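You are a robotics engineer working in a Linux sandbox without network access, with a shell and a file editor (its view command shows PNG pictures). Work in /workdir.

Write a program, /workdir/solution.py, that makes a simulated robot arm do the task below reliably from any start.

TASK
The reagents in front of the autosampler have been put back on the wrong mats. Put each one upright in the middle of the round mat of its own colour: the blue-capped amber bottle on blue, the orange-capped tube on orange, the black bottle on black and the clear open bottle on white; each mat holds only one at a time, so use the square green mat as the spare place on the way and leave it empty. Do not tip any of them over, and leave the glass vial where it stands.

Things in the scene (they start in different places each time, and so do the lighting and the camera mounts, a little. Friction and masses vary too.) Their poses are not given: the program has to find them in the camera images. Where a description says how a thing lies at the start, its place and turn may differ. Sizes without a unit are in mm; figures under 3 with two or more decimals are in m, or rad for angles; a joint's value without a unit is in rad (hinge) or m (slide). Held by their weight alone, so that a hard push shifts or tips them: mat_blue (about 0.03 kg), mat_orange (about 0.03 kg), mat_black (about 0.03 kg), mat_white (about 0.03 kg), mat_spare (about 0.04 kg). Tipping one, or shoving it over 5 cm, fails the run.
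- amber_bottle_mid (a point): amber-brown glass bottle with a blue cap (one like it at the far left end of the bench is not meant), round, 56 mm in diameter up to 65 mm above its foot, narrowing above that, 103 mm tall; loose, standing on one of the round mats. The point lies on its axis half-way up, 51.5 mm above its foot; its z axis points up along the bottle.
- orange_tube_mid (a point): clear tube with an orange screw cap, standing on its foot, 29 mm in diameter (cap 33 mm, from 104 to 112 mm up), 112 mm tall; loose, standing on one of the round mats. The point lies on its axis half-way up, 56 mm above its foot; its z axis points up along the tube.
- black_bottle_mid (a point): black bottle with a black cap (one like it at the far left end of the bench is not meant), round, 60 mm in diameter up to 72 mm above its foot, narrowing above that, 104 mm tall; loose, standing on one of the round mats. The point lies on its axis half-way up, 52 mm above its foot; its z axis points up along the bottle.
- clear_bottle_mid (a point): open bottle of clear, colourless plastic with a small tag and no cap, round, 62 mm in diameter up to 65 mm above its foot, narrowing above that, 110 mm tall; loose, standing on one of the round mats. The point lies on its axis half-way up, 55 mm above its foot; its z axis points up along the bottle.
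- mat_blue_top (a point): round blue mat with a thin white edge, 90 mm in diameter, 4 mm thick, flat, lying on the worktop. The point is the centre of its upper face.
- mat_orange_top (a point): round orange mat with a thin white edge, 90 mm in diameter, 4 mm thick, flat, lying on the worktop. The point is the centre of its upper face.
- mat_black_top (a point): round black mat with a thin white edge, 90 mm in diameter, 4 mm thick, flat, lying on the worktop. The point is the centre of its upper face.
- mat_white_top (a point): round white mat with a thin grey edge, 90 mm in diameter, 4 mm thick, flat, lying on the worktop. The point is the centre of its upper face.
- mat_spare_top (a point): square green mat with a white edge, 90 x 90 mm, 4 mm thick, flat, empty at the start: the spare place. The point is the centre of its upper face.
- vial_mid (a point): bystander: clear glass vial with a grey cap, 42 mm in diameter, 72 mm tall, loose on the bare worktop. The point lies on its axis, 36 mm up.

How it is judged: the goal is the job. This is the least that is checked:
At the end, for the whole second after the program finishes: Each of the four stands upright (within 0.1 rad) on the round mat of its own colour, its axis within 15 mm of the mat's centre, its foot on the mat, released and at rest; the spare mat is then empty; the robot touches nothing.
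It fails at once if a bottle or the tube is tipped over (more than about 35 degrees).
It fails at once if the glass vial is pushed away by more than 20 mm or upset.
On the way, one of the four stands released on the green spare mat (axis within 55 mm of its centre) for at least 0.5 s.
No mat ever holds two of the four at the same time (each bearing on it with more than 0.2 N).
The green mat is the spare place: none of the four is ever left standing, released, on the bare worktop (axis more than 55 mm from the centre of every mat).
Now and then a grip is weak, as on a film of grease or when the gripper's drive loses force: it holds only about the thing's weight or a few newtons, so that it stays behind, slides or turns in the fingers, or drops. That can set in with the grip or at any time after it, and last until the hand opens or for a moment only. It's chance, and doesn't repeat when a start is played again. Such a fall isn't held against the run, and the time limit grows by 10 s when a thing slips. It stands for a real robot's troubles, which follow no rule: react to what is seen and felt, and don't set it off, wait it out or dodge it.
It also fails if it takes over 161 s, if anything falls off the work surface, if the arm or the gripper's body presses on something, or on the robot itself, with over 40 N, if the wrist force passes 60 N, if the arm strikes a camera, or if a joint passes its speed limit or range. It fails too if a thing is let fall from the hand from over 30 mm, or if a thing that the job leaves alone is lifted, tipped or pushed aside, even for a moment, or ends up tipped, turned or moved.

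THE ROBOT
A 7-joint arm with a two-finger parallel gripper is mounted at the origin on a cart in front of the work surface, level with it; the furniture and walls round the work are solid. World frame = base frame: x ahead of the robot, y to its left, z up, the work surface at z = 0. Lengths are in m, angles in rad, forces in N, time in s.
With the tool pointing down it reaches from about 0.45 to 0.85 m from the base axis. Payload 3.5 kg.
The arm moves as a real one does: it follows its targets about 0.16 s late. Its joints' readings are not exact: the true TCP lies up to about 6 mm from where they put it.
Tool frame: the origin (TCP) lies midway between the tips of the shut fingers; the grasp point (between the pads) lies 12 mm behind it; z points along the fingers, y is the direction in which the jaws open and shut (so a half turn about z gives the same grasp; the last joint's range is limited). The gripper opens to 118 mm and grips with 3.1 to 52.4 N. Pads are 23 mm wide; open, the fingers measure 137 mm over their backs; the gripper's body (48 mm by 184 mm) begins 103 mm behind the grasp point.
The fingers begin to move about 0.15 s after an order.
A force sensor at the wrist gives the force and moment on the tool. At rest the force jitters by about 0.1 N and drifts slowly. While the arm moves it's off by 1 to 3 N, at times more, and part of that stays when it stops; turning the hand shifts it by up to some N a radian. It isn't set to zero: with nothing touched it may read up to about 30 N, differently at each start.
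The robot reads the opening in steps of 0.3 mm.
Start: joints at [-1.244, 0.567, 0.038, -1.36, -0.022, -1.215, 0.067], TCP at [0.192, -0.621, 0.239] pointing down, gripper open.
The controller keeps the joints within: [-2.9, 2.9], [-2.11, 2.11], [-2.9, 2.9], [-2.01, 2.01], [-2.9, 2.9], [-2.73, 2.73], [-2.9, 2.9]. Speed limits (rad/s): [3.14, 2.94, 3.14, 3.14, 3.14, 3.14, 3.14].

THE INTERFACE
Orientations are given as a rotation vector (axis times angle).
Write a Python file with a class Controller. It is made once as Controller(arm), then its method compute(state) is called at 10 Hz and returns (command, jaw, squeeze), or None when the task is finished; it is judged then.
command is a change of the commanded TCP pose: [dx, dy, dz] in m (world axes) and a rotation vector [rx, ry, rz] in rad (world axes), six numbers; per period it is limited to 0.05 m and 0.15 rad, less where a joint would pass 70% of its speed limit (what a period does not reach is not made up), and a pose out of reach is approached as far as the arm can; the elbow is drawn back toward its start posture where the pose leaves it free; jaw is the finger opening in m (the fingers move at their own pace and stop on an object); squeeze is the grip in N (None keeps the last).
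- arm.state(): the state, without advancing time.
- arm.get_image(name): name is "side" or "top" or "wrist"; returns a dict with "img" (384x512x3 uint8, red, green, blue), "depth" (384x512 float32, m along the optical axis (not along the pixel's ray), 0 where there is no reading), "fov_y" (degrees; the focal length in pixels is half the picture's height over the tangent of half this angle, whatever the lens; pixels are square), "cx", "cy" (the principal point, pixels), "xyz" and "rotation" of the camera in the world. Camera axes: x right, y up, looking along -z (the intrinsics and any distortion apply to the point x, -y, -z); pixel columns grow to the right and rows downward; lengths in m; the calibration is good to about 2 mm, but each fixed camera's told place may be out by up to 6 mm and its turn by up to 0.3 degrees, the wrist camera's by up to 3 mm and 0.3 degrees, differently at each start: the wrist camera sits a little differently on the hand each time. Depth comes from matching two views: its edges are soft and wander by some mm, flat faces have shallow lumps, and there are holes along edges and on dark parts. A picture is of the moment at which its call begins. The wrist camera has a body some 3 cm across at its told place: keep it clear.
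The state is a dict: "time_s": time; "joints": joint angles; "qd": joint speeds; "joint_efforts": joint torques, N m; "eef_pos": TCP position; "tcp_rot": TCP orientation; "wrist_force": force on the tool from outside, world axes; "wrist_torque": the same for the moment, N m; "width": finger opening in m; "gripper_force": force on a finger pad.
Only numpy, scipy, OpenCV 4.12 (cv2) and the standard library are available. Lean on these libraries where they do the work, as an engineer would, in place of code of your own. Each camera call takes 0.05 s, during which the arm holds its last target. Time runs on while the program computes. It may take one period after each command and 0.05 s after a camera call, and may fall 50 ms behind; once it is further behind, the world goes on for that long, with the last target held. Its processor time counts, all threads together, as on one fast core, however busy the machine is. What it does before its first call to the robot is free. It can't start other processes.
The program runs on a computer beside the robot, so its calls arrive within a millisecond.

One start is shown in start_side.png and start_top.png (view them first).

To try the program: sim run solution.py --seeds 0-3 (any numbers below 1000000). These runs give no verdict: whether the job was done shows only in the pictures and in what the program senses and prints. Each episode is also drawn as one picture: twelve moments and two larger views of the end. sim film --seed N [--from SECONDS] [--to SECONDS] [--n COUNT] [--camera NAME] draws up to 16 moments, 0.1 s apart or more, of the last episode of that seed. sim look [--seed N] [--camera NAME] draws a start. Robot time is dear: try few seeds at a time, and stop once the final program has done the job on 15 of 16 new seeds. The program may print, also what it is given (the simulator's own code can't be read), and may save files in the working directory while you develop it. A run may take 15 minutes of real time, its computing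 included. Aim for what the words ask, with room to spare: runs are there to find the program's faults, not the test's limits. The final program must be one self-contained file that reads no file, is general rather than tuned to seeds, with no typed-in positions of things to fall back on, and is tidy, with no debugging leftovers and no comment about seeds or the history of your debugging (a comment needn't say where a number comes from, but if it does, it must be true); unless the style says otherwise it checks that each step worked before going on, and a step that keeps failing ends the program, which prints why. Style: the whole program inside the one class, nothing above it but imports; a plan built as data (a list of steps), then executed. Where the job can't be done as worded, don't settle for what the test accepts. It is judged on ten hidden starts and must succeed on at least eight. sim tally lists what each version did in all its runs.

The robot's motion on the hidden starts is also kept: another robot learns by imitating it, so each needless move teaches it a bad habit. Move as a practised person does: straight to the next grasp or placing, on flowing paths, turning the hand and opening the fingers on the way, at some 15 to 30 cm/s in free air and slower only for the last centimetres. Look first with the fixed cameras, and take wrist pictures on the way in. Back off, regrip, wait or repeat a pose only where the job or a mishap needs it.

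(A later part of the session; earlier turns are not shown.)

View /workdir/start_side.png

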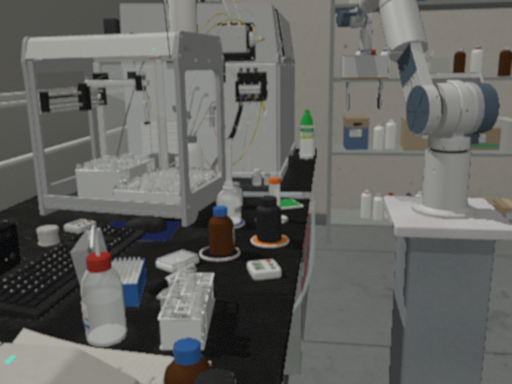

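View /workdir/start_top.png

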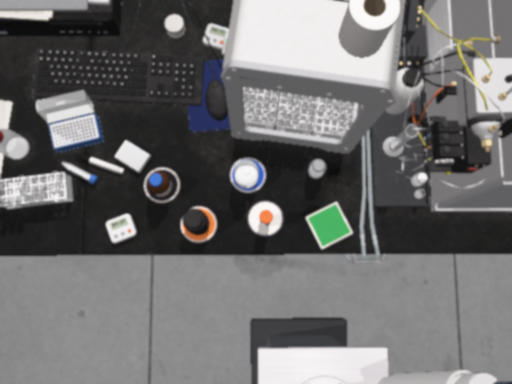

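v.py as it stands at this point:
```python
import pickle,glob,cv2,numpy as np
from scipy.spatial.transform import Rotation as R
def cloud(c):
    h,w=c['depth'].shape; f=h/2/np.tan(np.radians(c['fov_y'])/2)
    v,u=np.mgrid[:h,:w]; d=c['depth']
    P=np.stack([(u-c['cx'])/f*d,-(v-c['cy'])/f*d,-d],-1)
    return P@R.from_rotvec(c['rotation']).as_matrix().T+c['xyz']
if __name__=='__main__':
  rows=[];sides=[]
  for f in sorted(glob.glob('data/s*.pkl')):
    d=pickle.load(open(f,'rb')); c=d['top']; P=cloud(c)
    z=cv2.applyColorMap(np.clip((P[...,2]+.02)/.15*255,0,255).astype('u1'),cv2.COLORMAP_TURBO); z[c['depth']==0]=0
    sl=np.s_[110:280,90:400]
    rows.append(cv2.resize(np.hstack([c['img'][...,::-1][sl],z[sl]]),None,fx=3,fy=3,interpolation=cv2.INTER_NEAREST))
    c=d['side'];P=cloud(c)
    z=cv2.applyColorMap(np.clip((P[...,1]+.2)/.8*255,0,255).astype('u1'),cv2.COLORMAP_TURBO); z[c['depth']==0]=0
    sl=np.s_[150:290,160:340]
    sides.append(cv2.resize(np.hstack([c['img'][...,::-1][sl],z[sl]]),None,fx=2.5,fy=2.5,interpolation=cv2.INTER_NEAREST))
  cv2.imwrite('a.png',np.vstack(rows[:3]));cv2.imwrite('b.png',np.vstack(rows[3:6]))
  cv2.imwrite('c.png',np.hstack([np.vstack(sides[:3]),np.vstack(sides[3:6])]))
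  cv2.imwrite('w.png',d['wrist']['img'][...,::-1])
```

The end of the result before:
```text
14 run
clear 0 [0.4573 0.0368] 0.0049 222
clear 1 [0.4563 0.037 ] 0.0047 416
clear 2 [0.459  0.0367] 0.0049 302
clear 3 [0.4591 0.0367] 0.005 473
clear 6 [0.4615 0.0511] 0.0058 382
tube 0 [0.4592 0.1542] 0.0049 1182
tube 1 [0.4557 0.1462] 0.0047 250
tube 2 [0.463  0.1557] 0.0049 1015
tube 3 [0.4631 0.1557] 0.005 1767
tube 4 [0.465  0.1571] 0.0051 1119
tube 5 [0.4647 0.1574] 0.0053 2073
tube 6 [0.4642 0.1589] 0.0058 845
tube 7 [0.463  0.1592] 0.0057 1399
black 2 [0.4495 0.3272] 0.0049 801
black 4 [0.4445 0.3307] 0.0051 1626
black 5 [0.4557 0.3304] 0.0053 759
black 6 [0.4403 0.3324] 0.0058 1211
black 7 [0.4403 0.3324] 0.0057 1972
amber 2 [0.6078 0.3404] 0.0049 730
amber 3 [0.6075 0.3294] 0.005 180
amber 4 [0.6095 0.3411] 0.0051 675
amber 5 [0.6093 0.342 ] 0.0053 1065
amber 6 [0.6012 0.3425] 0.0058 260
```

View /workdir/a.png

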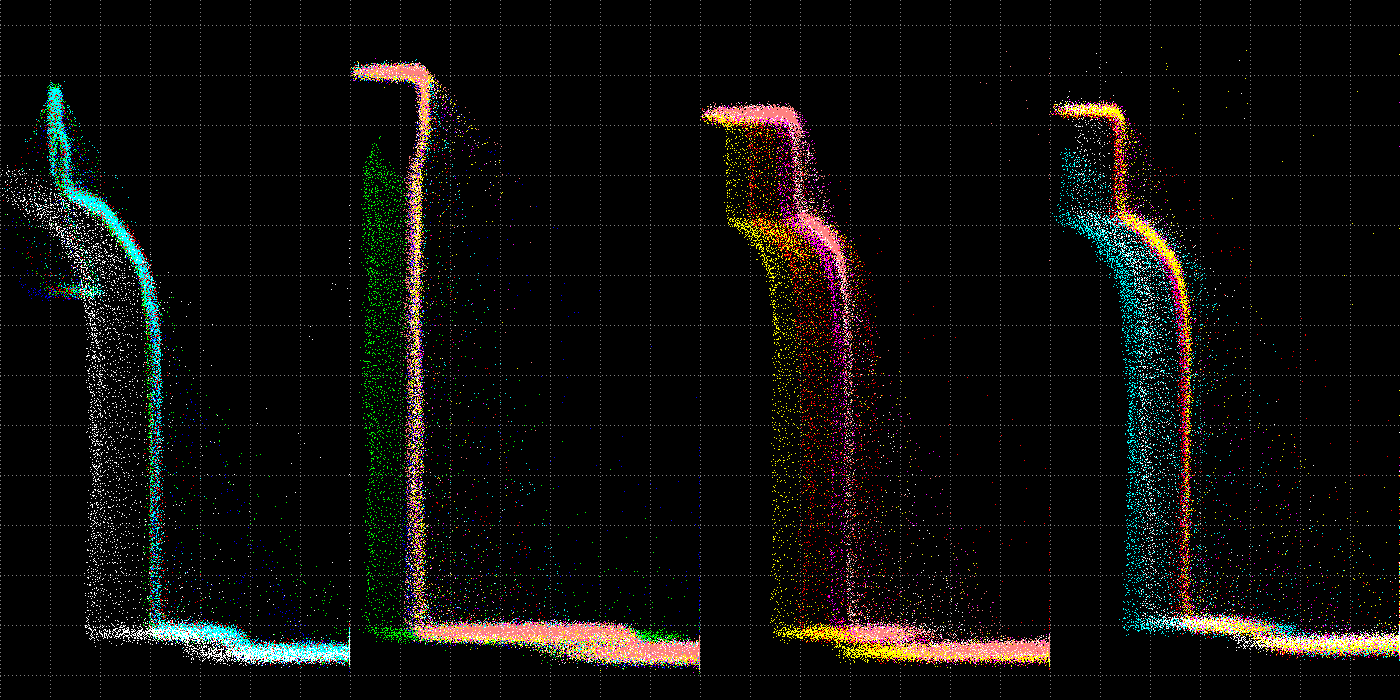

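```bash
cd /workdir; cat > perc.py <<'E'
import cv2
import numpy as np
from scipy.optimize import least_squares, linear_sum_assignment
from scipy.spatial.transform import Rotation


class Controller:
    # Outline of each reagent as (radius, height) corners from the foot up, in mm.
    OUTLINE = {
        "amber bottle": [(0, 0), (28, 0), (28, 63), (25.5, 72), (20, 78), (14, 82), (14, 103), (0, 103)],
        "orange tube": [(0, 0), (14.5, 0), (14.5, 104), (16.5, 104), (16.5, 112), (0, 112)],
        "black bottle": [(0, 0), (30, 0), (30, 71), (28, 77), (24, 81), (19.5, 83), (19.5, 104), (0, 104)],
        "clear bottle": [(0, 0), (31, 0), (31, 62), (28, 74), (21, 84), (13, 88), (11, 110)],
    }
    HOME = {"amber bottle": "blue", "orange tube": "orange", "black bottle": "black", "clear bottle": "white"}
    MAT_RADIUS, MAT_THICKNESS = 0.045, 0.004
    UP = np.array([0.0, 0.0, 1.0])

    def picture(self, camera):
        """Take a picture and add the world point of each pixel (NaN where there is no depth)."""
        pic = dict(self.arm.get_image(camera))
        rows, cols = pic["depth"].shape
        pic["focal"] = rows / 2 / np.tan(np.radians(pic["fov_y"]) / 2)
        pic["axes"] = Rotation.from_rotvec(pic["rotation"]).as_matrix()
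        v, u = np.mgrid[:rows, :cols].astype(np.float32)
        rays = np.dstack([(u - pic["cx"]) / pic["focal"], (pic["cy"] - v) / pic["focal"], -np.ones_like(u)])
        depth = np.where(pic["depth"] > 0, pic["depth"], np.nan)
        pic["points"] = (rays * depth[..., None]) @ pic["axes"].T + pic["xyz"]
        return pic

    @staticmethod
    def plan_view(pic, centre, half):
        """Colours and measured heights on a level 1 mm grid of `half` cells to each side of `centre`."""
        dx, dy = np.mgrid[-half:half + 1, -half:half + 1] * 0.001
        local = (np.dstack([dx, dy, 0 * dx]) + centre - pic["xyz"]) @ pic["axes"]
        u = (pic["cx"] - pic["focal"] * local[..., 0] / local[..., 2]).astype(np.float32)
        v = (pic["cy"] + pic["focal"] * local[..., 1] / local[..., 2]).astype(np.float32)
        colours = cv2.remap(pic["img"], u, v, cv2.INTER_LINEAR).astype(np.float32)
        heights = cv2.remap(pic["points"][..., 2].astype(np.float32), u, v, cv2.INTER_NEAREST, borderValue=1.0)
        return colours, heights - centre[2]

    def find_round_mat(self, pic, guess, search):
        """Match a mat's pale rim within `search` mm of `guess`: its centre, the share of rim seen, its colour."""
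        rim = round(self.MAT_RADIUS * 1000)
        half = rim + search + 2
        colours, heights = self.plan_view(pic, guess, half)
        grey = cv2.GaussianBlur(np.sqrt(colours.mean(axis=2)), (0, 0), 1.0)
        slopes = np.gradient(grey)
        hidden = cv2.dilate((heights > 0.025).astype(np.uint8), np.ones((3, 3))) > 0
        steepness = np.hypot(*slopes)
        weight = np.where(hidden, 0, 1 / (steepness + 0.15)).astype(np.float32)
        dx, dy = np.mgrid[-rim - 2:rim + 3, -rim - 2:rim + 3]
        radius = np.maximum(np.hypot(dx, dy), 1)
        ring = np.exp(-0.5 * (radius - rim) ** 2)
        ring /= ring.sum()
        score = sum(cv2.matchTemplate(slope * weight, (-ring * d / radius).astype(np.float32), cv2.TM_CCORR)
                    for slope, d in zip(slopes, (dx, dy)))
        best = np.array(np.unravel_index(score.argmax(), score.shape))
        face = tuple(slice(i, i + len(ring)) for i in best)
        open_face = (radius < rim - 6) & ~(heights[face] > 0.025) & (radius > rim - 14)
        colour = np.median(colours[face][open_face], axis=0) if open_face.any() else np.zeros(3)
        return guess + np.append(best - search, 0) * 0.001, score.max(), colour

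    def find_spare_mat(self, pic, floor):
        """Centre of the green square lying at worktop level."""
        green = cv2.inRange(cv2.cvtColor(pic["img"], cv2.COLOR_RGB2HSV), (45, 70, 50), (85, 255, 255))
        green[np.abs(pic["points"][..., 2] - floor) > 0.02] = 0
        count, _, stats, middles = cv2.connectedComponentsWithStats(green)
        if count < 2:
            raise RuntimeError("the green mat is not in sight")
        u, v = middles[1 + stats[1:, cv2.CC_STAT_AREA].argmax()]
        ray = pic["axes"] @ [u - pic["cx"], pic["cy"] - v, -pic["focal"]]
        return pic["xyz"] + ray * (floor + self.MAT_THICKNESS - pic["xyz"][2]) / ray[2]

    @staticmethod
    def match_colours(colours):
        """Indices of the blue, the orange, the black and the white one among four colours."""
        colours = np.array(colours)
        light = colours.mean(axis=1) / 255
        blueness = (colours[:, 2] - colours[:, 0]) / (colours.max(axis=1) + 40)
        fit = [3 * blueness, -3 * blueness, -light, light]
        return linear_sum_assignment(fit, maximize=True)[1]

    def survey(self):
        """Find the mats and the reagents on them in the overhead picture."""
        pic = self.picture("top")
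        points = pic["points"]
        reach = np.hypot(points[..., 0], points[..., 1])
        in_reach = (reach > 0.35) & (reach < 0.9)
        floor = np.median(points[in_reach & (np.abs(points[..., 2]) < 0.02), 2])
        height = points[..., 2] - floor
        count, labels = cv2.connectedComponents((in_reach & (height > 0.06) & (height < 0.15)).astype(np.uint8))
        found = []
        for label in np.flatnonzero(np.bincount(labels.ravel()) > 40)[1:]:
            blob = labels == label
            top = np.percentile(height[blob], 95)
            if not 0.085 < top < 0.135 or np.ptp(points[blob][:, :2], axis=0).max() > 0.09:
                continue
            cap = blob & (height > top - 0.015)
            foot = np.append(points[cap][:, :2].mean(axis=0), floor + self.MAT_THICKNESS)
            mat, rim, mat_colour = self.find_round_mat(pic, foot, 28)
            found.append((rim, foot, np.median(pic["img"][cap], axis=0), mat, mat_colour))
        found.sort(key=lambda item: -item[0])
        return pic,floor,found,self.find_spare_mat(pic,floor)
E
cat > t1.py <<'E'
from v import *
from perc import Controller
import time
np.set_printoptions(precision=3,suppress=True,linewidth=170)
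class A:
    def get_image(s,n): return s.d[n]
ims=[];M=[]
for f in sorted(glob.glob('data/s*.pkl')):
    c=Controller();c.arm=A();c.arm.d=pickle.load(open(f,'rb'))
    t=time.process_time();pic,fl,F,sp=c.survey();t=time.process_time()-t
    print(f,round(t,2),round(fl,4),np.array([x[0] for x in F]),'off',np.array([np.linalg.norm(x[1]-x[3]) for x in F[:4]]))
    F=F[:4];a=c.match_colours([x[2] for x in F]);b=c.match_colours([x[4] for x in F])
    ce=np.array([.53,.2,fl+.004]);im=c.plan_view(pic,ce,320)[0].astype('u1')[::-1,::-1,::-1].copy()
    px=lambda p:(int(round(320-(p[1]-ce[1])*1000)),int(round(320-(p[0]-ce[0])*1000)))
    for k,col in enumerate([(255,0,0),(0,100,255),(200,0,200),(0,255,255)]):
        cv2.circle(im,px(F[b[k]][3]),50,col,2);cv2.circle(im,px(F[a[k]][1]),6,col,-1);M.append(F[k][3])
    cv2.circle(im,px(sp),4,(0,0,0),-1);M.append(sp)
    ims.append(cv2.resize(im[170:470],None,fx=.75,fy=.75))
cv2.imwrite('a.png',np.vstack([np.hstack(ims[i:i+4]) for i in range(0,20,4)]))
M=np.array(M);print(np.sort(np.hypot(M[:,0],M[:,1]))[:10]);print(np.sort((0.68-M[:,0]-(0.225-M[:,1])*.135)[M[:,1]<.3])[:10])
from scipy.spatial.distance import pdist
print(np.sort([pdist(m).min() for m in M.reshape(-1,5,3)]),M.min(0),M.max(0))
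E
python3 t1.py
```

View /workdir/a.png

```text
data/s06_1170.pkl 0.27 0.0006 [0.761 0.72  0.669 0.653] off [0.011 0.003 0.006 0.005]
data/s07_1172.pkl 0.29 0.0033 [0.857 0.749 0.699 0.609 0.171] off [0.004 0.002 0.003 0.002]
data/s08_1174.pkl 0.17 0.0052 [0.87  0.783 0.701 0.659] off [0.004 0.005 0.009 0.001]
data/s09_1171.pkl 0.21 0.0033 [0.825 0.698 0.656 0.634 0.186 0.099] off [0.004 0.007 0.001 0.005]
data/s0_870.pkl 0.15 -0.0027 [0.877 0.678 0.633 0.608 0.171] off [0.01  0.002 0.006 0.004]
data/s10_1202.pkl 0.14 -0.004 [0.795 0.669 0.658 0.621 0.115] off [0.012 0.008 0.004 0.004]
data/s11_1205.pkl 0.15 -0.0001 [0.82  0.804 0.801 0.719 0.219] off [0.008 0.014 0.006 0.006]
data/s12_1218.pkl 0.15 -0.0009 [0.852 0.672 0.645 0.641 0.219] off [0.004 0.012 0.002 0.006]
data/s13_1221.pkl 0.13 0.0052 [0.794 0.733 0.704 0.639] off [0.003 0.002 0.003 0.   ]
data/s14_1234.pkl 0.17 0.0 [0.841 0.7   0.665 0.647 0.268 0.092] off [0.001 0.007 0.005 0.005]
data/s15_1245.pkl 0.2 -0.0021 [0.822 0.733 0.682 0.598 0.219] off [0.003 0.008 0.008 0.012]
data/s16_1237.pkl 0.17 0.0119 [0.836 0.701 0.697 0.645 0.112] off [0.007 0.007 0.004 0.004]
data/s17_1248.pkl 0.24 -0.0045 [0.861 0.764 0.73  0.649 0.192 0.082] off [0.001 0.    0.007 0.004]
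data/s18_1261.pkl 0.24 -0.0097 [0.87  0.711 0.631 0.571 0.173 0.096 0.058] off [0.011 0.006 0.007 0.005]
data/s19_1274.pkl 0.17 -0.0011 [0.775 0.718 0.708 0.623 0.104 0.098] off [0.005 0.006 0.005 0.007]
data/s1_875.pkl 0.12 0.0024 [0.804 0.726 0.723 0.624] off [0.003 0.007 0.015 0.004]
data/s2_871.pkl 0.23 -0.0049 [0.874 0.669 0.62  0.565 0.212 0.163 0.107 0.098] off [0.011 0.004 0.006 0.004]
data/s3_874.pkl 0.12 0.0052 [0.768 0.741 0.681 0.641] off [0.004 0.004 0.014 0.006]
data/s4_912.pkl 0.19 -0.0055 [0.863 0.831 0.754 0.654 0.197 0.131 0.125] off [0.011 0.006 0.002 0.005]
data/s5_909.pkl 0.17 -0.0046 [0.797 0.779 0.751 0.674 0.182 0.063] off [0.012 0.006 0.005 0.006]
[0.438 0.445 0.449 0.452 0.452 0.453 0.459 0.467 0.468 0.468]
[0.052 0.064 0.065 0.067 0.07  0.074 0.074 0.075 0.079 0.079]
[0.119 0.12  0.121 0.121 0.121 0.122 0.122 0.122 0.122 0.123 0.123 0.125 0.126 0.127 0.128 0.128 0.129 0.132 0.15  0.166] [ 0.432 -0.065 -0.006] [0.632 0.439 0.016]
```

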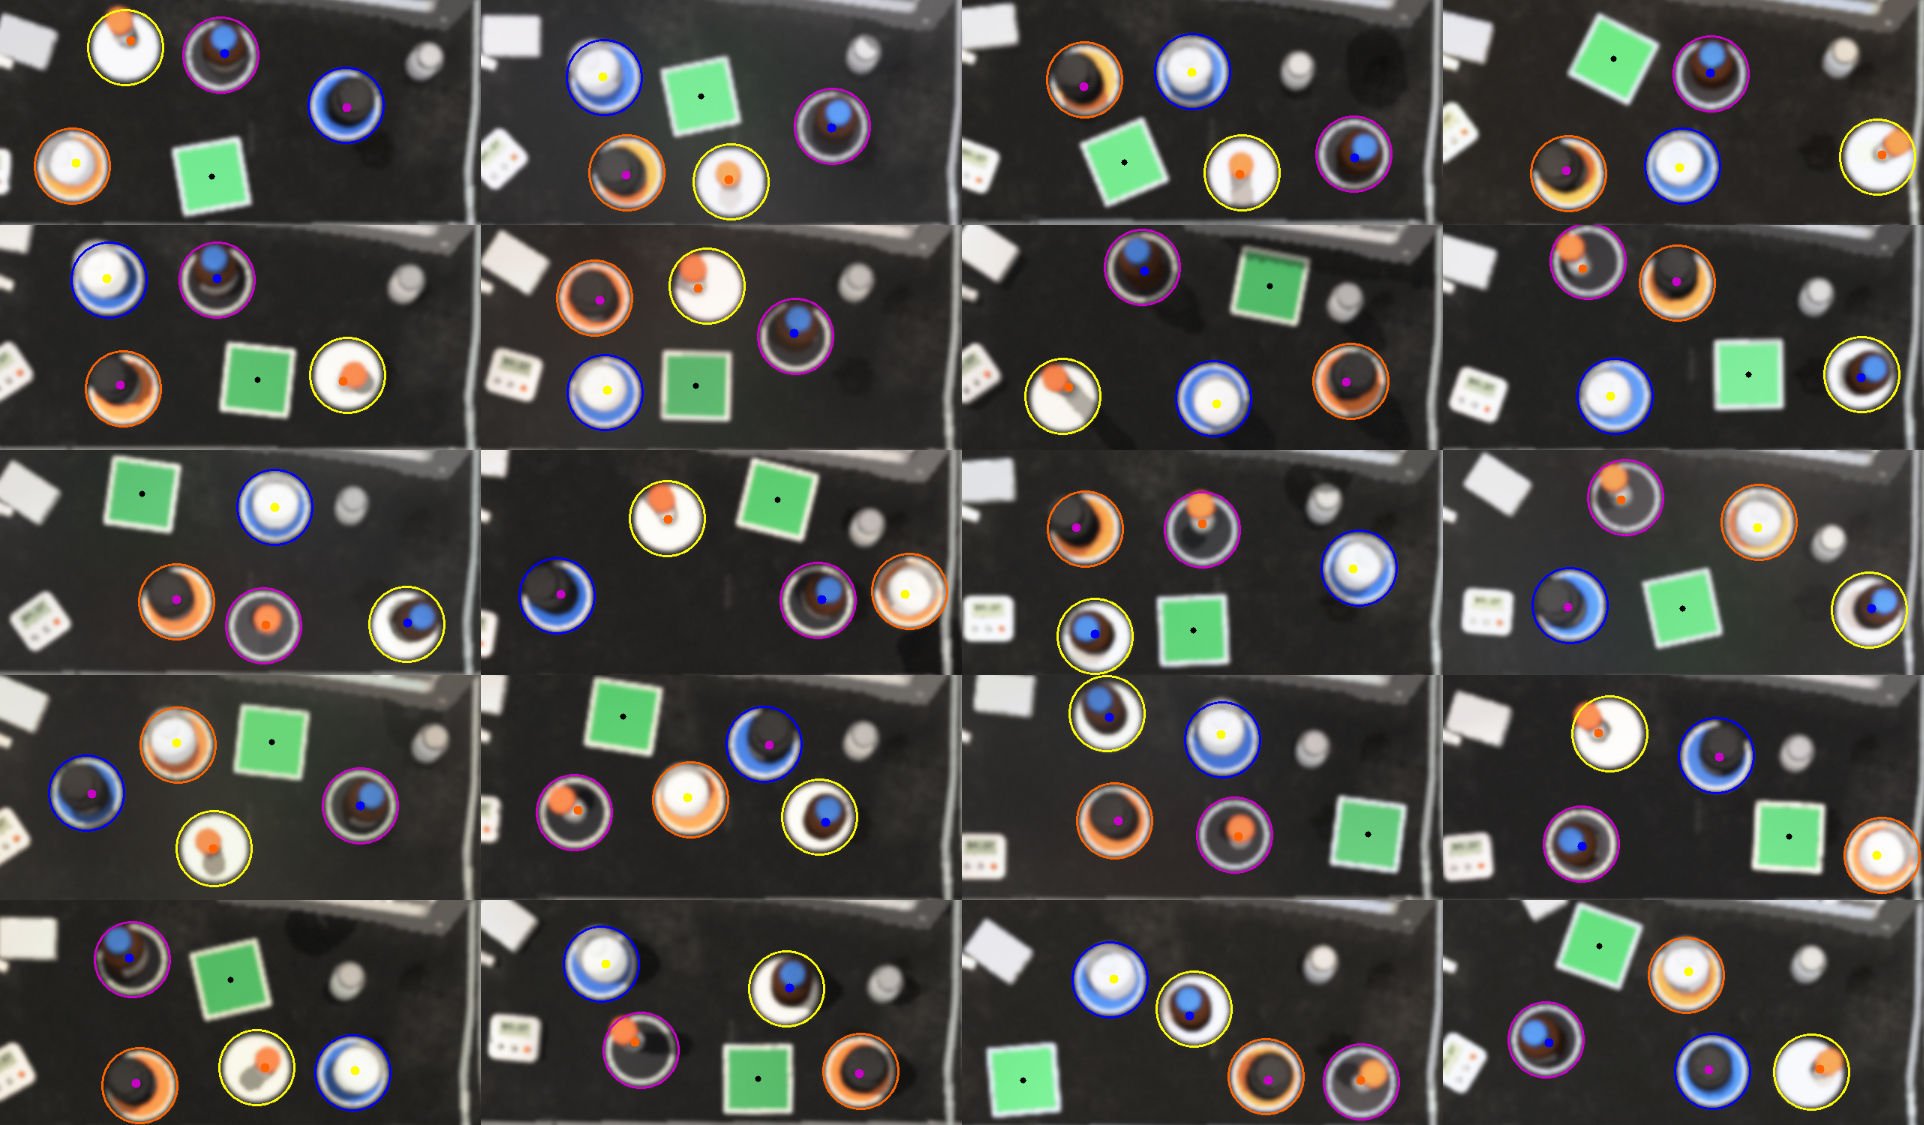

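```bash
cd /workdir; python3 - <<'E'
s=open('perc.py').read()
s=s[:s.index("        return pic,floor,found")]
s=s.replace('''    def picture(self''','''    GRIP_HEIGHT = {"amber bottle": 0.025, "orange tube": 0.055, "black bottle": 0.028, "clear bottle": 0.025}
    SQUEEZE = 20.0
    JAW_ROOM = 0.03
    CRUISE, ACCELERATION, TURN_RATE = 0.28, 0.7, 1.3
    PERIOD = 0.1

    def __init__(self, arm):
        self.arm = arm
        self.script = self.run()

    def compute(self, state):
        self.state = state
        return next(self.script, None)

    def picture(self''',1)
s+='''        if len(found) < 4 or found[3][0] < 0.35:
            raise RuntimeError("four reagents on round mats are not in sight")
        _, feet, cap_colours, mats, mat_colours = zip(*found[:4])
        self.feet = {name: feet[i] for name, i in zip(self.HOME, self.match_colours(cap_colours))}
        self.mats = {mat: mats[i] for mat, i in zip(self.HOME.values(), self.match_colours(mat_colours))}
        self.mats["green"] = self.find_spare_mat(pic, floor)
        self.floor = floor
        fixed = points[in_reach & (height > 0.014)]
        for foot in self.feet.values():
            fixed = fixed[np.linalg.norm(fixed[:, :2] - foot[:2], axis=1) > 0.05]
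        fixed = fixed[np.argsort(-fixed[:, 2])]
        self.fixed = fixed[np.unique(np.round(fixed[:, :2] / 0.005) @ [1000, 1], return_index=True)[1]]
        self.aligned = False

    def size(self, name):
        return np.max(self.OUTLINE[name], axis=0) / 1000

    def fit_shape(self, name, points, foot, axis, stiffness):
        """Fit a reagent's outline to depth points: its foot, its axis and the share of points that agree."""
        points = points[::1 + len(points) // 400]
        corners = np.array(self.OUTLINE[name]) / 1000
        starts, edges = corners[:-1], np.diff(corners, axis=0)
        middle = self.size(name)[1] / 2
        across = np.linalg.svd(axis[None])[2][1:]

        def pose(x):
            new_axis = Rotation.from_rotvec(10 * x[3:] @ across).apply(axis)
            return foot + x[:3] + middle * (axis - new_axis), new_axis

        def misses(x):
            new_foot, new_axis = pose(x)
            along = (points - new_foot) @ new_axis
            out = np.linalg.norm(points - new_foot - along[:, None] * new_axis, axis=1)
            offsets = np.column_stack([out, along])[:, None] - starts
            share = np.clip((offsets * edges).sum(axis=2) / (edges ** 2).sum(axis=1), 0, 1)
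            gaps = np.linalg.norm(offsets - share[..., None] * edges, axis=2)
            inside = np.sign(offsets[..., 0] * edges[:, 1] - offsets[..., 1] * edges[:, 0])
            nearest = np.arange(len(points)), gaps.argmin(axis=1)
            return np.append(gaps[nearest] * inside[nearest], np.tile(0.2 * x[3:], stiffness))

        fit = least_squares(misses, np.zeros(5), loss="soft_l1", f_scale=0.001, max_nfev=15, ftol=1e-3)
        return *pose(fit.x), np.mean(np.abs(fit.fun[:len(points)]) < 0.003)

    def tool(self):
        return self.state["eef_pos"], Rotation.from_rotvec(self.state["tcp_rot"])

    def wrist_picture(self):
        """A wrist picture, and its points without those on the hand."""
        self.state = self.arm.state()
        pic = self.picture("wrist")
        points = pic["points"][::2, ::2].reshape(-1, 3)
        points = points[np.isfinite(points[:, 2])]
        tcp, turn = self.tool()
        x, y, z = ((points - tcp) @ turn.as_matrix()).T
        finger = (np.abs(x) < 0.02) & (np.abs(np.abs(y) - self.state["width"] / 2 - 0.007) < 0.011) & (z < 0.008)
        return pic, points[~finger & (z > -0.1)]

    def look_at(self, name):
        """Refine where a standing reagent and its mat are."""
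        pic, points = self.wrist_picture()
        old = self.feet[name]
        away = np.linalg.norm(points[:, :2] - old[:2], axis=1)
        height = points[:, 2] - self.floor
        cap = points[(away < 0.045) & (np.abs(height - self.size(name)[1]) < 0.02)]
        worktop = points[(away > 0.06) & (away < 0.15) & (np.abs(height) < 0.025), 2]
        if len(cap) < 20 or len(worktop) < 100:
            return False
        floor = np.median(worktop)
        foot = np.append(cap[:, :2].mean(axis=0), floor + self.MAT_THICKNESS)
        near = (np.linalg.norm(points[:, :2] - foot[:2], axis=1) < self.size(name)[0] + 0.008) & (points[:, 2] > floor + 0.012)
        fitted, axis, agree = self.fit_shape(name, points[near], foot, self.UP, 400)
        self.dbg('look',name,fitted-old,fitted[2]-foot[2],axis,agree,near.sum())
        if agree < 0.6:
            return False
        foot[:2] = (fitted + axis * 0.07)[:2]
        shift = foot - old
        mat = self.mat_under(name)
        if self.aligned:
            shift[:2] = 0
        self.shift_map(shift)
        self.feet[name] = foot
        self.aligned = True
        if mat:
            self.look_at_mat(pic, mat)
        return True

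    def shift_map(self, shift):
        self.floor += shift[2]
        self.fixed = self.fixed + shift
        for places in (self.feet, self.mats):
            places.update({key: place + shift for key, place in places.items()})

    def look_at_mat(self, pic, mat):
        if mat != "green":
            centre, rim, _ = self.find_round_mat(pic, self.mats[mat], 15)
            self.dbg('mat',mat,centre-self.mats[mat],rim)
            if rim > 0.3:
                self.mats[mat] = centre

    def look_at_held(self, name):
        pic, points = self.wrist_picture()
        tcp, turn = self.tool()
        local = (points[points[:, 2] > self.floor + 0.012] - tcp) @ turn.as_matrix()
        local = local[(np.abs(local[:, 0]) < 0.05) & (np.abs(local[:, 1]) < self.size(name)[0] + 0.003) & (local[:, 2] < self.held[0][2])]
        if len(local) < 50:
            self.dbg('held none')
            return pic
        foot, axis, agree = self.fit_shape(name, local, *self.held, 4)
        self.dbg('held',name,foot,axis,agree,len(local))
        return pic

    def mat_under(self, name):
        for mat, centre in self.mats.items():
            if np.linalg.norm((self.feet[name] - centre)[:2]) < 0.055:
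                return mat
        return None

    def make_plan(self):
        """The steps of the shortest order of moves that brings every reagent home."""
        def shortest(on, hand):
            astray = [name for name in on if on[name] != self.HOME[name]]
            moves = [(name, self.HOME[name]) for name in astray if self.HOME[name] not in on.values()]
            options = []
            for name, mat in moves or [(name, "green") for name in astray]:
                source, target = self.mats.get(on[name], self.feet[name]), self.mats[mat]
                length, steps = shortest({**on, name: mat}, target)
                length += np.linalg.norm(source - hand) + np.linalg.norm(target - source)
                options.append((length, [("pick", name), ("place", name, mat)] + steps))
            return min(options, default=(0.0, [("withdraw",)]))

        return shortest({name: self.mat_under(name) for name in self.feet}, self.target)[1]

    def obstacles(self, skip):
        """Top points of everything on the bench but the named reagent."""
        angles = np.linspace(0, 2 * np.pi, 16, endpoint=False)
        rim = np.column_stack([np.cos(angles), np.sin(angles), np.zeros(16)])
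        return np.vstack([self.fixed] + [foot + rim * self.size(name)[0] + self.UP * self.size(name)[1]
                                        for name, foot in self.feet.items() if name != skip])

    @staticmethod
    def pointing_down(yaw):
        return Rotation.from_euler("xz", [np.pi, yaw])

    def choose_yaw(self, name, tcp):
        """The turn of the hand at `tcp` that keeps it clear with the least turning, camera toward the robot."""
        points = self.obstacles(name)
        points = points[np.linalg.norm(points[:, :2] - tcp[:2], axis=1) < 0.17] - tcp
        half_span = self.size(name)[0] + self.JAW_ROOM / 2 + 0.01
        parts = [((0, 0), (0.012, half_span), -0.01, 0.02),
                 ((0, 0), (0.024, 0.092), 0.105, 0.045),
                 ((0.074, -0.02), (0.018, 0.018), 0.16, 0.045)]
        most = np.interp(np.hypot(*tcp[:2]), [0.44, 0.53], [2.15, 2.75])
        yaws = np.arctan2(tcp[1], tcp[0]) + np.linspace(1.3, most, 30)
        costs = 0.004 * np.abs(yaws - self.yaw)
        for i, yaw in enumerate(yaws):
            local = (points @ self.pointing_down(yaw).as_matrix())[:, :2]
            for centre, half, bottom, room in parts:
                gaps = np.linalg.norm(np.maximum(np.abs(local[points[:, 2] > bottom] - centre) - half, 0), axis=1)
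                costs[i] += room - gaps.min(initial=room)
        self.dbg('yaw',tcp,yaws[costs.argmin()],costs.min()-0.004*abs(yaws[costs.argmin()]-self.yaw))
        return yaws[costs.argmin()]

    def height_on_the_way(self, name, start, end):
        """Top of the highest loose thing beside the straight way from `start` to `end`."""
        points = self.obstacles(name)
        points = points[points[:, 2] < self.floor + 0.135]
        way = (end - start)[:2]
        offsets = points[:, :2] - start[:2]
        share = np.clip(offsets @ way / max(way @ way, 1e-9), 0, 1)
        beside = np.linalg.norm(offsets - share[:, None] * way, axis=1) < self.size(name)[0] + 0.028
        return points[beside, 2].max(initial=self.floor + self.MAT_THICKNESS)

    @staticmethod
    def rounded(corners, cuts):
        """Points along a polyline whose inner corners are rounded over the given (before, after) lengths."""
        share = np.linspace(0, 1, 30)[:, None]
        pieces, last = [], corners[0]
        for before, corner, after, cut in zip(corners, corners[1:], corners[2:], cuts):
            first, second = (corner + (end - corner) * min(1, length / max(np.linalg.norm(end - corner), 1e-9))
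                             for end, length in zip((before, after), cut))
            pieces.append(last + share * (first - last))
            pieces.append((1 - share) ** 2 * first + 2 * share * (1 - share) * corner + share ** 2 * second)
            last = second
        return np.vstack(pieces + [last + share * (corners[-1] - last)])

    def arch(self, end, top, straight_up, straight_down):
        """A way up from the present target, across at height `top` and down to `end`."""
        start = self.target
        top = max(top, start[2], end[2] + straight_down)
        side = min(0.07, np.linalg.norm((end - start)[:2]) / 2)
        return self.rounded([start, np.append(start[:2], top), np.append(end[:2], top), end],
                            [(max(top - start[2] - straight_up, 0), side), (side, top - end[2] - straight_down)])

    def command(self, position, yaw):
        change = np.concatenate([position - self.target, [0, 0, yaw - self.yaw]])
        self.target, self.yaw = position, yaw
        return change, self.jaw, self.SQUEEZE

    def hold(self):
        return self.command(self.target, self.yaw)

    def follow(self, path, yaw, end_speed=0.0, goal=None):
        """Commands along a path, each with the length still to go."""
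        steps = np.linalg.norm(np.diff(path, axis=0), axis=1)
        path, steps = path[np.append(True, steps > 1e-6)], steps[steps > 1e-6]
        done = np.append(0, np.cumsum(steps))
        left = done[-1] - done
        across = np.append(0, np.cumsum(np.linalg.norm(np.diff(path[:, :2], axis=0), axis=1) + 1e-3 * steps))
        yaws = self.yaw + (yaw - self.yaw) * across / across[-1]
        heading = np.diff(path, axis=0) / steps[:, None]
        bend = np.pad(np.linalg.norm(np.diff(heading, axis=0), axis=1) / steps[1:], 1) + 1e-6
        speed = np.minimum(self.CRUISE, np.sqrt(1.2 / bend))
        speed[1:] = np.minimum(speed[1:], self.TURN_RATE * steps / (np.abs(np.diff(yaws)) + 1e-9))
        speed[0], speed[-1] = 0, end_speed
        ramp = 2 * self.ACCELERATION * np.abs(done[:, None] - done)
        speed = np.sqrt((speed ** 2 + ramp).min(axis=1))
        times = np.append(0, np.cumsum(2 * steps / (speed[1:] + speed[:-1])))
        clock, shift = 0.0, np.zeros(3)
        while True:
            clock += self.PERIOD
            wanted = goal() - path[-1] if goal else shift
            shift = shift + np.clip(wanted - shift, -0.006, 0.006)
            position = np.array([np.interp(clock, times, column) for column in path.T])
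            yield self.command(position + shift, np.interp(clock, times, yaws)), np.interp(clock, times, left)
            if clock >= times[-1] and np.allclose(shift, wanted):
                return

    def pick(self, name):
        radius, height = self.size(name)
        def goal():
            return self.feet[name] + self.UP * self.GRIP_HEIGHT[name]
        end = goal()
        yaw = self.choose_yaw(name, end)
        clear = self.floor + 0.105
        if not self.aligned:
            middle = (np.arctan2(self.target[1], self.target[0]) + np.arctan2(end[1], end[0])) / 2
            via = np.array([0.4 * np.cos(middle), 0.4 * np.sin(middle), 0.29])
            above = np.append(end[:2], self.floor + 0.2)
            path = self.rounded([self.target, via, above, end], [(0.25, 0.15), (0.08, above[2] - clear)])
        else:
            path = self.arch(end, self.floor + 0.16, clear - self.target[2], clear - end[2])
        looks = [clear - end[2] + 0.09, clear - end[2] + 0.01]
        for command, left in self.follow(path, yaw, goal=goal):
            yield command
            if self.state["eef_pos"][2] > self.floor + 0.12:
                self.jaw = 2 * radius + self.JAW_ROOM
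            if looks and left < looks[0]:
                looks.pop(0)
                self.look_at(name)
        yield self.hold()
        self.jaw = 0.0
        for _ in range(12):
            yield self.hold()
            if self.state["gripper_force"] > self.SQUEEZE / 2:
                break
        tcp, turn = self.tool()
        self.dbg('grip',self.state['width'],self.state['gripper_force'],tcp-self.target)
        self.held = turn.inv().apply(self.feet[name] - tcp), turn.inv().apply(self.UP)
        self.look_at_held(name)

    def place(self, name, mat):
        grip = self.GRIP_HEIGHT[name]
        def goal():
            return self.mats[mat] + self.UP * (grip + 0.005)
        end = goal()
        yaw = self.choose_yaw(name, end)
        top = self.height_on_the_way(name, self.target, end) + 0.028 + grip
        path = self.arch(end, top, 0.008, 0.005)
        for k, (command, left) in enumerate(self.follow(path, yaw, 0.02, goal)):
            yield command
            if k % 4 == 3:
                self.look_at_mat(self.look_at_held(name), mat)
            if self.state["width"] < 2 * self.size(name)[0] - 0.012:
                for _ in range(10):
                    yield self.hold()
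                    self.look_at_held(name)
                raise RuntimeError("lost")
        for _ in range(6):
            yield self.command(self.target - self.UP * 0.0015, self.yaw)
        yield self.hold()
        self.jaw = 2 * self.size(name)[0] + self.JAW_ROOM
        for _ in range(3):
            yield self.hold()
        self.feet[name] = self.mats[mat]
        self.look_at_held(name)

    def withdraw(self):
        for command, _ in self.follow(self.rounded([self.target, np.append(self.target[:2], self.floor + 0.16)], []), self.yaw):
            yield command
        for _ in range(3):
            yield self.hold()

    def run(self):
        self.target, turn = self.tool()
        self.yaw = np.arctan2(*turn.as_matrix()[1::-1, 0])
        self.jaw = self.state["width"]
        try:
            self.survey()
            for action, *arguments in self.make_plan():
                self.dbg(action,*arguments)
                yield from getattr(self, action)(*arguments)
        except RuntimeError as error:
            print("Stopped:", error)
'''
open('solution.py','w').write(s)
E
cat > hook.py <<'E'

import pickle,os,time
np.set_printoptions(precision=4,suppress=True,linewidth=170)
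Base=Controller
class Controller(Base):
    def __init__(s,arm):
        s.L=[];s.P=[];s.T=[];super().__init__(arm)
    def dbg(s,*a):
        s.T.append('%.2f '%s.state['time_s']+' '.join('%.4f'%x if isinstance(x,float) else str(x) for x in a))
    def picture(s,cam):
        p=super().picture(cam);s.P.append((cam,s.state,{k:v for k,v in p.items() if k!='points'}));return p
    def compute(s,st):
        t=time.process_time()
        try: r=super().compute(st)
        except Exception:
            import traceback;traceback.print_exc();r=None
        s.L.append(dict(st,cmd=r,target=s.target,cpu=time.process_time()-t))
        if not hasattr(s,'id'):
            s.id='%d'%(abs(st['wrist_force'][0])*1e4);print('id',s.id)
        if r is None:
            s.P.append(('top',st,s.arm.get_image('top')));s.P.append(('side',st,s.arm.get_image('side')))
            pickle.dump((s.L,s.P,s.T),open('/workdir/logs/%s.pkl'%s.id,'wb'))
        if r is None or len(s.L)%10==0: open('/workdir/logs/%s.txt'%s.id,'w').write('\n'.join(s.T)+'\n')
        return r
E
mkdir -p logs; cat solution.py hook.py > dev.py; time sim run dev.py --seeds 0-1; cat logs/*.txt
```

```text
seed 0: ran (30.58 s, 0.08 s of it while the program computed)
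  peaks (forces smoothed over 0.04 s; joint_speed as a share of its limit): {'wrist_N': 37.35, 'joint_speed': 0.32}
  printed:
    id 28606
seed 1: ran (31.31 s, 0.06 s of it while the program computed)
  peaks (forces smoothed over 0.04 s; joint_speed as a share of its limit): {'wrist_N': 40.75, 'joint_speed': 0.37}
  printed:
    id 7953
seed 0 drawn, picture: /workdir/pics/film_24_0.png
seed 1 drawn, picture: /workdir/pics/film_24_1.png
2 run
0.00 pick orange tube
0.00 yaw [0.4723 0.0626 0.0563] 1.4318 0.0000
3.03 look orange tube [-0.0023 -0.0023  0.0071] -0.0005 [-0.0005 -0.0013  1.    ] 0.9516 289
3.03 mat white [0.002 0.003 0.   ] 0.88782907
3.38 look orange tube [-0.0003  0.     -0.0004] -0.0006 [-0.0014  0.0007  1.    ] 0.9771 523
3.38 mat white [0.001 0.001 0.   ] 0.7035429
4.33 grip 0.0304 20.0000 [ 0.0004 -0.0003  0.0013]
4.33 held orange tube [0.0005 0.0001 0.0568] [-0.0012  0.0043 -1.    ] 0.9856 1042
4.33 place orange tube green
4.33 yaw [0.4713 0.1745 0.0691] 1.6545 0.0000
4.78 held orange tube [-0.0002 -0.0005  0.0568] [ 0.0078  0.0074 -0.9999] 0.9855 1035
5.23 held orange tube [ 0.0005 -0.0001  0.0568] [ 0.0002  0.0022 -1.    ] 0.9914 1044
6.48 held orange tube [-0.001   0.0006  0.0525] [ 0.0089  0.0114 -0.9999] 0.9822 1352
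6.48 pick clear bottle
6.48 yaw [0.607  0.376  0.0341] 2.7046 0.0000
7.73 look clear bottle [0.003  0.0071 0.0006] -0.0001 [-0.006  -0.0012  1.    ] 0.9190 1074
7.73 mat blue [0.    0.005 0.   ] 0.61488885
8.08 look clear bottle [ 0.0007 -0.0002  0.0001] -0.0001 [-0.0039  0.0003  1.    ] 0.8920 972
8.08 mat blue [0.001 0.    0.   ] 0.5990771
9.23 grip 0.0608 20.0215 [-0.0009 -0.0009  0.0005]
9.23 held clear bottle [-0.0011  0.0004  0.0253] [ 0.0215 -0.0005 -0.9998] 0.9457 3091
9.23 place clear bottle white
9.23 yaw [0.481  0.0583 0.04  ] 2.5671 0.0000
9.68 held clear bottle [-0.0013  0.0003  0.0254] [ 0.0241  0.0008 -0.9997] 0.9506 3078
9.68 mat white [-0.015 -0.015  0.   ] 0.0
10.13 held clear bottle [-0.0012  0.0006  0.0254] [ 0.0219 -0.0022 -0.9998] 0.9529 3050
10.13 mat white [0.003 0.001 0.   ] 0.31429678
10.58 held clear bottle [-0.001   0.0007  0.0255] [ 0.0204 -0.0044 -0.9998] 0.9607 3052
10.58 mat white [-0.001 -0.001  0.   ] 0.8212812
11.03 held clear bottle [-0.0012  0.0006  0.0253] [ 0.0224 -0.001  -0.9997] 0.9501 3042
11.03 mat white [-0.001  0.     0.   ] 0.85735166
11.48 held clear bottle [-0.0013  0.0009  0.0254] [ 0.0233 -0.0063 -0.9997] 0.9452 3057
11.48 mat white [-0.001  0.     0.   ] 0.5416915
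11.93 held clear bottle [-0.0009  0.0008  0.0254] [ 0.0189 -0.0043 -0.9998] 0.9534 3085
11.93 mat white [0. 0. 0.] 0.49154356
12.98 held clear bottle [-0.0008  0.0006  0.0233] [ 0.0214 -0.001  -0.9998] 0.9503 3252
12.98 pick amber bottle
12.98 yaw [0.6064 0.229  0.035 ] 2.5612 0.0000
14.23 look amber bottle [ 0.0042  0.0052 -0.0006] -0.0001 [ 0.0007 -0.0017  1.    ] 0.9637 909
14.23 mat black [0.    0.003 0.   ] 0.61451644
14.58 look amber bottle [ 0.0006 -0.0004  0.0002] -0.0001 [-0.0005  0.0005  1.    ] 0.9714 839
14.58 mat black [0.001 0.001 0.   ] 0.6130893
15.63 grip 0.0551 19.9746 [0.0006 0.     0.0018]
15.63 held amber bottle [0.0012 0.0001 0.027 ] [-0.0017  0.0003 -1.    ] 0.9707 2626
15.63 place amber bottle blue
15.63 yaw [0.606  0.378  0.0396] 2.5577 0.0000
16.08 held amber bottle [0.0009 0.0002 0.027 ] [ 0.0041 -0.0008 -1.    ] 0.9840 2630
16.08 mat blue [-0.001 -0.001  0.   ] 0.89734983
16.53 held amber bottle [0.0008 0.0002 0.027 ] [ 0.0058 -0.0018 -1.    ] 0.9919 2602
16.53 mat blue [0.001 0.002 0.   ] 0.759107
16.98 held amber bottle [0.0012 0.0005 0.0269] [ 0.0002 -0.0068 -1.    ] 0.9867 2623
16.98 mat blue [-0.001  0.     0.   ] 0.4602031
18.03 held amber bottle [0.0006 0.0012 0.0229] [ 0.005  -0.0059 -1.    ] 0.9835 2905
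18.03 pick black bottle
18.03 yaw [0.4644 0.3576 0.0376] 2.5561 0.0000
19.18 look black bottle [ 0.0022  0.004  -0.001 ] -0.0006 [-0.0004 -0.0012  1.    ] 0.9715 843
19.18 mat orange [0.001 0.002 0.   ] 0.79238683
19.63 look black bottle [-0.0009  0.0012 -0.0004] -0.0007 [ 0.0034 -0.0007  1.    ] 0.9831 1060
19.63 mat orange [-0.002  0.002  0.   ] 0.5869204
20.68 grip 0.0585 19.9862 [0.0002 0.0001 0.0014]
20.68 held black bottle [0.0012 0.0002 0.03  ] [-0.0073  0.0028 -1.    ] 0.9847 3121
20.68 place black bottle black
20.68 yaw [0.6054 0.233  0.0425] 2.5675 0.0000
21.13 held black bottle [0.0013 0.0004 0.03  ] [-0.0077 -0.0032 -1.    ] 0.9949 3126
21.13 mat black [-0.015  0.015  0.   ] 0.014838525
21.58 held black bottle [0.0012 0.0002 0.03  ] [-0.0063  0.0012 -1.    ] 0.9896 3086
21.58 mat black [0.003 0.001 0.   ] 0.15144144
22.03 held black bottle [0.0013 0.0006 0.03  ] [-0.0069 -0.0032 -1.    ] 0.9847 3126
22.03 mat black [-0.001  0.001  0.   ] 0.45518416
23.18 held black bottle [ 0.002  -0.0013  0.0265] [-0.0051  0.0102 -0.9999] 0.9842 3414
23.18 pick orange tube
23.18 yaw [0.4713 0.1745 0.0645] 2.5720 0.0000
24.33 look orange tube [ 0.0027 -0.0007 -0.0007] -0.0000 [0.0001 0.0002 1.    ] 0.9744 390
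24.68 look orange tube [-0.      0.0002 -0.0001] -0.0001 [-0.0018  0.0006  1.    ] 0.9750 479
25.63 grip 0.0307 20.0002 [ 0.0003 -0.0001  0.0014]
25.63 held orange tube [0.0005 0.0005 0.0564] [ 0.0116 -0.0008 -0.9999] 0.9858 1051
25.63 place orange tube orange
25.63 yaw [0.4584 0.3576 0.0688] 2.5624 0.0000
26.08 held orange tube [0.0002 0.0001 0.0565] [ 0.0131  0.0016 -0.9999] 0.9857 1045
26.08 mat orange [ 0.    -0.002  0.   ] 0.8986447
26.53 held orange tube [0.0005 0.0001 0.0565] [ 0.0111  0.0037 -0.9999] 0.9856 1043
26.53 mat orange [0.    0.001 0.   ] 0.8950126
26.98 held orange tube [0.001  0.0001 0.0565] [ 0.0058  0.0008 -1.    ] 0.9858 1059
26.98 mat orange [0.    0.001 0.   ] 0.60437834
28.03 held orange tube [ 0.0007 -0.0021  0.0531] [ 0.0111 -0.0018 -0.9999] 0.9701 1334
28.03 withdraw
0.00 pick clear bottle
0.00 yaw [0.4532 0.0469 0.0241] 1.4032 0.0000
2.91 look clear bottle [ 0.0038 -0.0063  0.0086] -0.0008 [-0.0002  0.0005  1.    ] 0.8638 646
2.91 mat blue [0.001 0.001 0.   ] 0.6094115
3.26 look clear bottle [ 0.0003 -0.0001 -0.0003] -0.0003 [-0.0009  0.0009  1.    ] 0.8946 996
3.26 mat blue [0. 0. 0.] 0.57070535
4.31 grip 0.0605 19.9539 [0.0006 0.     0.0015]
4.31 held clear bottle [-0.001  -0.002   0.0269] [ 0.0136 -0.0106 -0.9999] 0.9455 2932
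4.31 place clear bottle green
4.31 yaw [0.5782 0.2066 0.0385] 2.4432 0.0000
4.76 held clear bottle [-0.0009 -0.0021  0.027 ] [ 0.0125 -0.0097 -0.9999] 0.9508 2928
5.21 held clear bottle [-0.0012 -0.002   0.027 ] [ 0.017  -0.0086 -0.9998] 0.9451 2907
5.66 held clear bottle [-0.0008 -0.0019  0.027 ] [ 0.0108 -0.0101 -0.9999] 0.9507 2919
6.11 held clear bottle [-0.001  -0.0021  0.027 ] [ 0.0138 -0.0091 -0.9999] 0.9478 2912
7.46 held clear bottle [-0.0014 -0.0021  0.0218] [ 0.0207 -0.0093 -0.9997] 0.9504 3267
7.46 pick amber bottle
7.46 yaw [0.6068 0.3419 0.0335] 2.4632 0.0000
8.51 look amber bottle [0.0016 0.0008 0.0008] -0.0001 [-0.0007 -0.0013  1.    ] 0.9929 846
8.51 mat black [ 0.001 -0.002  0.   ] 0.6112
8.86 look amber bottle [ 0.0003  0.0008 -0.    ] -0.0002 [-0.0013  0.0004  1.    ] 0.9730 887
8.86 mat black [0.    0.001 0.   ] 0.617829
9.91 grip 0.0545 19.9711 [0.0005 0.0001 0.0015]
9.91 held amber bottle [ 0.0003 -0.0025  0.0266] [ 0.0087 -0.0039 -1.    ] 0.9833 2517
9.91 place amber bottle blue
9.91 yaw [0.455  0.0446 0.0396] 2.3623 0.0000
10.36 held amber bottle [ 0.0001 -0.0026  0.0266] [ 0.0114 -0.0038 -0.9999] 0.9805 2510
10.36 mat blue [0.012 0.014 0.   ] 5.7176486e-18
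10.81 held amber bottle [-0.0001 -0.002   0.0266] [ 0.0145 -0.0093 -0.9999] 0.9803 2488
10.81 mat blue [ 0.005 -0.001  0.   ] 0.44021314
11.26 held amber bottle [-0.0001 -0.0026  0.0266] [ 0.0134 -0.0023 -0.9999] 0.9749 2505
11.26 mat blue [-0.002 -0.001  0.   ] 0.83025086
11.71 held amber bottle [ 0.0001 -0.0023  0.0266] [ 0.0125 -0.0086 -0.9999] 0.9915 2480
11.71 mat blue [-0.001 -0.001  0.   ] 0.8343456
12.16 held amber bottle [ 0.     -0.0028  0.0264] [ 0.0115  0.0018 -0.9999] 0.9805 2512
12.16 mat blue [-0.001  0.     0.   ] 0.5176735
12.61 held amber bottle [-0.     -0.0022  0.0265] [ 0.0131 -0.0089 -0.9999] 0.9833 2516
12.61 mat blue [-0.001  0.001  0.   ] 0.48975784
13.66 held amber bottle [ 0.0005 -0.0021  0.0238] [ 0.011   0.0001 -0.9999] 0.9831 2832
13.66 pick black bottle
13.66 yaw [0.4393 0.3323 0.0376] 2.3477 0.0000
15.21 look black bottle [-0.0007  0.0003 -0.0017] -0.0008 [-0.0002  0.0003  1.    ] 0.9912 1017
15.21 mat orange [ 0.    -0.002  0.   ] 0.58884645
15.56 look black bottle [ 0.0004  0.0004 -0.0004] -0.0007 [0.0011 0.0008 1.    ] 0.9667 989
15.56 mat orange [0.    0.001 0.   ] 0.5846443
16.61 grip 0.0591 20.0254 [0.0001 0.0002 0.0005]
16.61 held black bottle [ 0.     -0.0028  0.0292] [ 0.0096  0.0102 -0.9999] 0.9845 3098
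16.61 place black bottle black
16.61 yaw [0.6058 0.3369 0.042 ] 2.3576 0.0000
17.06 held black bottle [ 0.0044 -0.0028  0.0414] [ 0.016   0.0071 -0.9998] 0.9807 2539
17.06 mat black [-0.002  0.003  0.   ] 0.27748027
17.51 held black bottle [ 0.0048 -0.0024  0.0415] [ 0.0081  0.0002 -1.    ] 0.9829 2453
17.51 mat black [0.001 0.002 0.   ] 0.31821024
17.96 held black bottle [ 0.0053 -0.0026  0.0403] [ 0.0068  0.0024 -1.    ] 0.9809 2556
17.96 mat black [-0.002 -0.001  0.   ] 0.44564545
19.01 held black bottle [ 0.0039 -0.0038  0.0286] [ 0.0192  0.0241 -0.9995] 0.9748 3208
19.01 pick orange tube
19.01 yaw [0.4603 0.1607 0.064 ] 2.3603 0.0000
20.36 look orange tube [ 0.0027 -0.0033 -0.0007] -0.0004 [-0.0021 -0.0001  1.    ] 0.9833 478
20.36 mat white [ 0.002 -0.001  0.   ] 0.6883497
20.71 look orange tube [-0.0007  0.0003 -0.0004] -0.0004 [-0.0024 -0.      1.    ] 0.9732 521
20.71 mat white [0. 0. 0.] 0.6807441
21.66 grip 0.0307 20.0084 [ 0.0003 -0.0001  0.0013]
21.66 held orange tube [-0.0001 -0.0001  0.0566] [ 0.0087 -0.0185 -0.9998] 0.9826 1030
21.66 place orange tube orange
21.66 yaw [0.4363 0.3263 0.0687] 2.3422 0.0000
22.11 held orange tube [-0.0001  0.0001  0.0566] [ 0.0094 -0.0202 -0.9998] 0.9855 1036
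22.11 mat orange [ 0.    -0.001  0.   ] 0.6645447
22.56 held orange tube [-0.0002 -0.0001  0.0567] [ 0.0087 -0.0177 -0.9998] 0.9769 1039
22.56 mat orange [0.    0.001 0.   ] 0.8702508
23.01 held orange tube [-0.0002 -0.0002  0.0567] [ 0.0109 -0.016  -0.9998] 0.9739 1035
23.01 mat orange [0.    0.001 0.   ] 0.58862877
24.06 held orange tube [-0.0014 -0.0008  0.053 ] [ 0.0068 -0.0033 -1.    ] 0.9676 1356
24.06 pick clear bottle
24.06 yaw [0.5782 0.2066 0.0337] 2.4432 0.0000
25.11 look clear bottle [ 0.0002 -0.0015  0.001 ] -0.0001 [-0.0046  0.0017  1.    ] 0.9545 924
25.46 look clear bottle [-0.0002 -0.0013 -0.0006] -0.0002 [-0.0036  0.0031  1.    ] 0.8975 964
26.51 grip 0.0605 19.9644 [0.0005 0.0004 0.0016]
26.51 held clear bottle [-0.0007 -0.0027  0.0269] [ 0.0232 -0.0014 -0.9997] 0.9479 2915
26.51 place clear bottle white
26.51 yaw [0.4623 0.1707 0.0394] 2.4414 0.0000
26.96 held clear bottle [-0.0005 -0.0023  0.027 ] [ 0.0185 -0.0073 -0.9998] 0.9478 2908
26.96 mat white [0. 0. 0.] 0.8388869
27.41 held clear bottle [-0.0005 -0.0022  0.027 ] [ 0.0206 -0.0064 -0.9998] 0.9507 2915
27.41 mat white [0. 0. 0.] 0.5036436
28.66 held clear bottle [-0.0001 -0.0018  0.0231] [ 0.0216 -0.0105 -0.9997] 0.9500 3240
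28.66 withdraw

real	3m39.440s
user	0m0.073s
sys	0m0.031s
```

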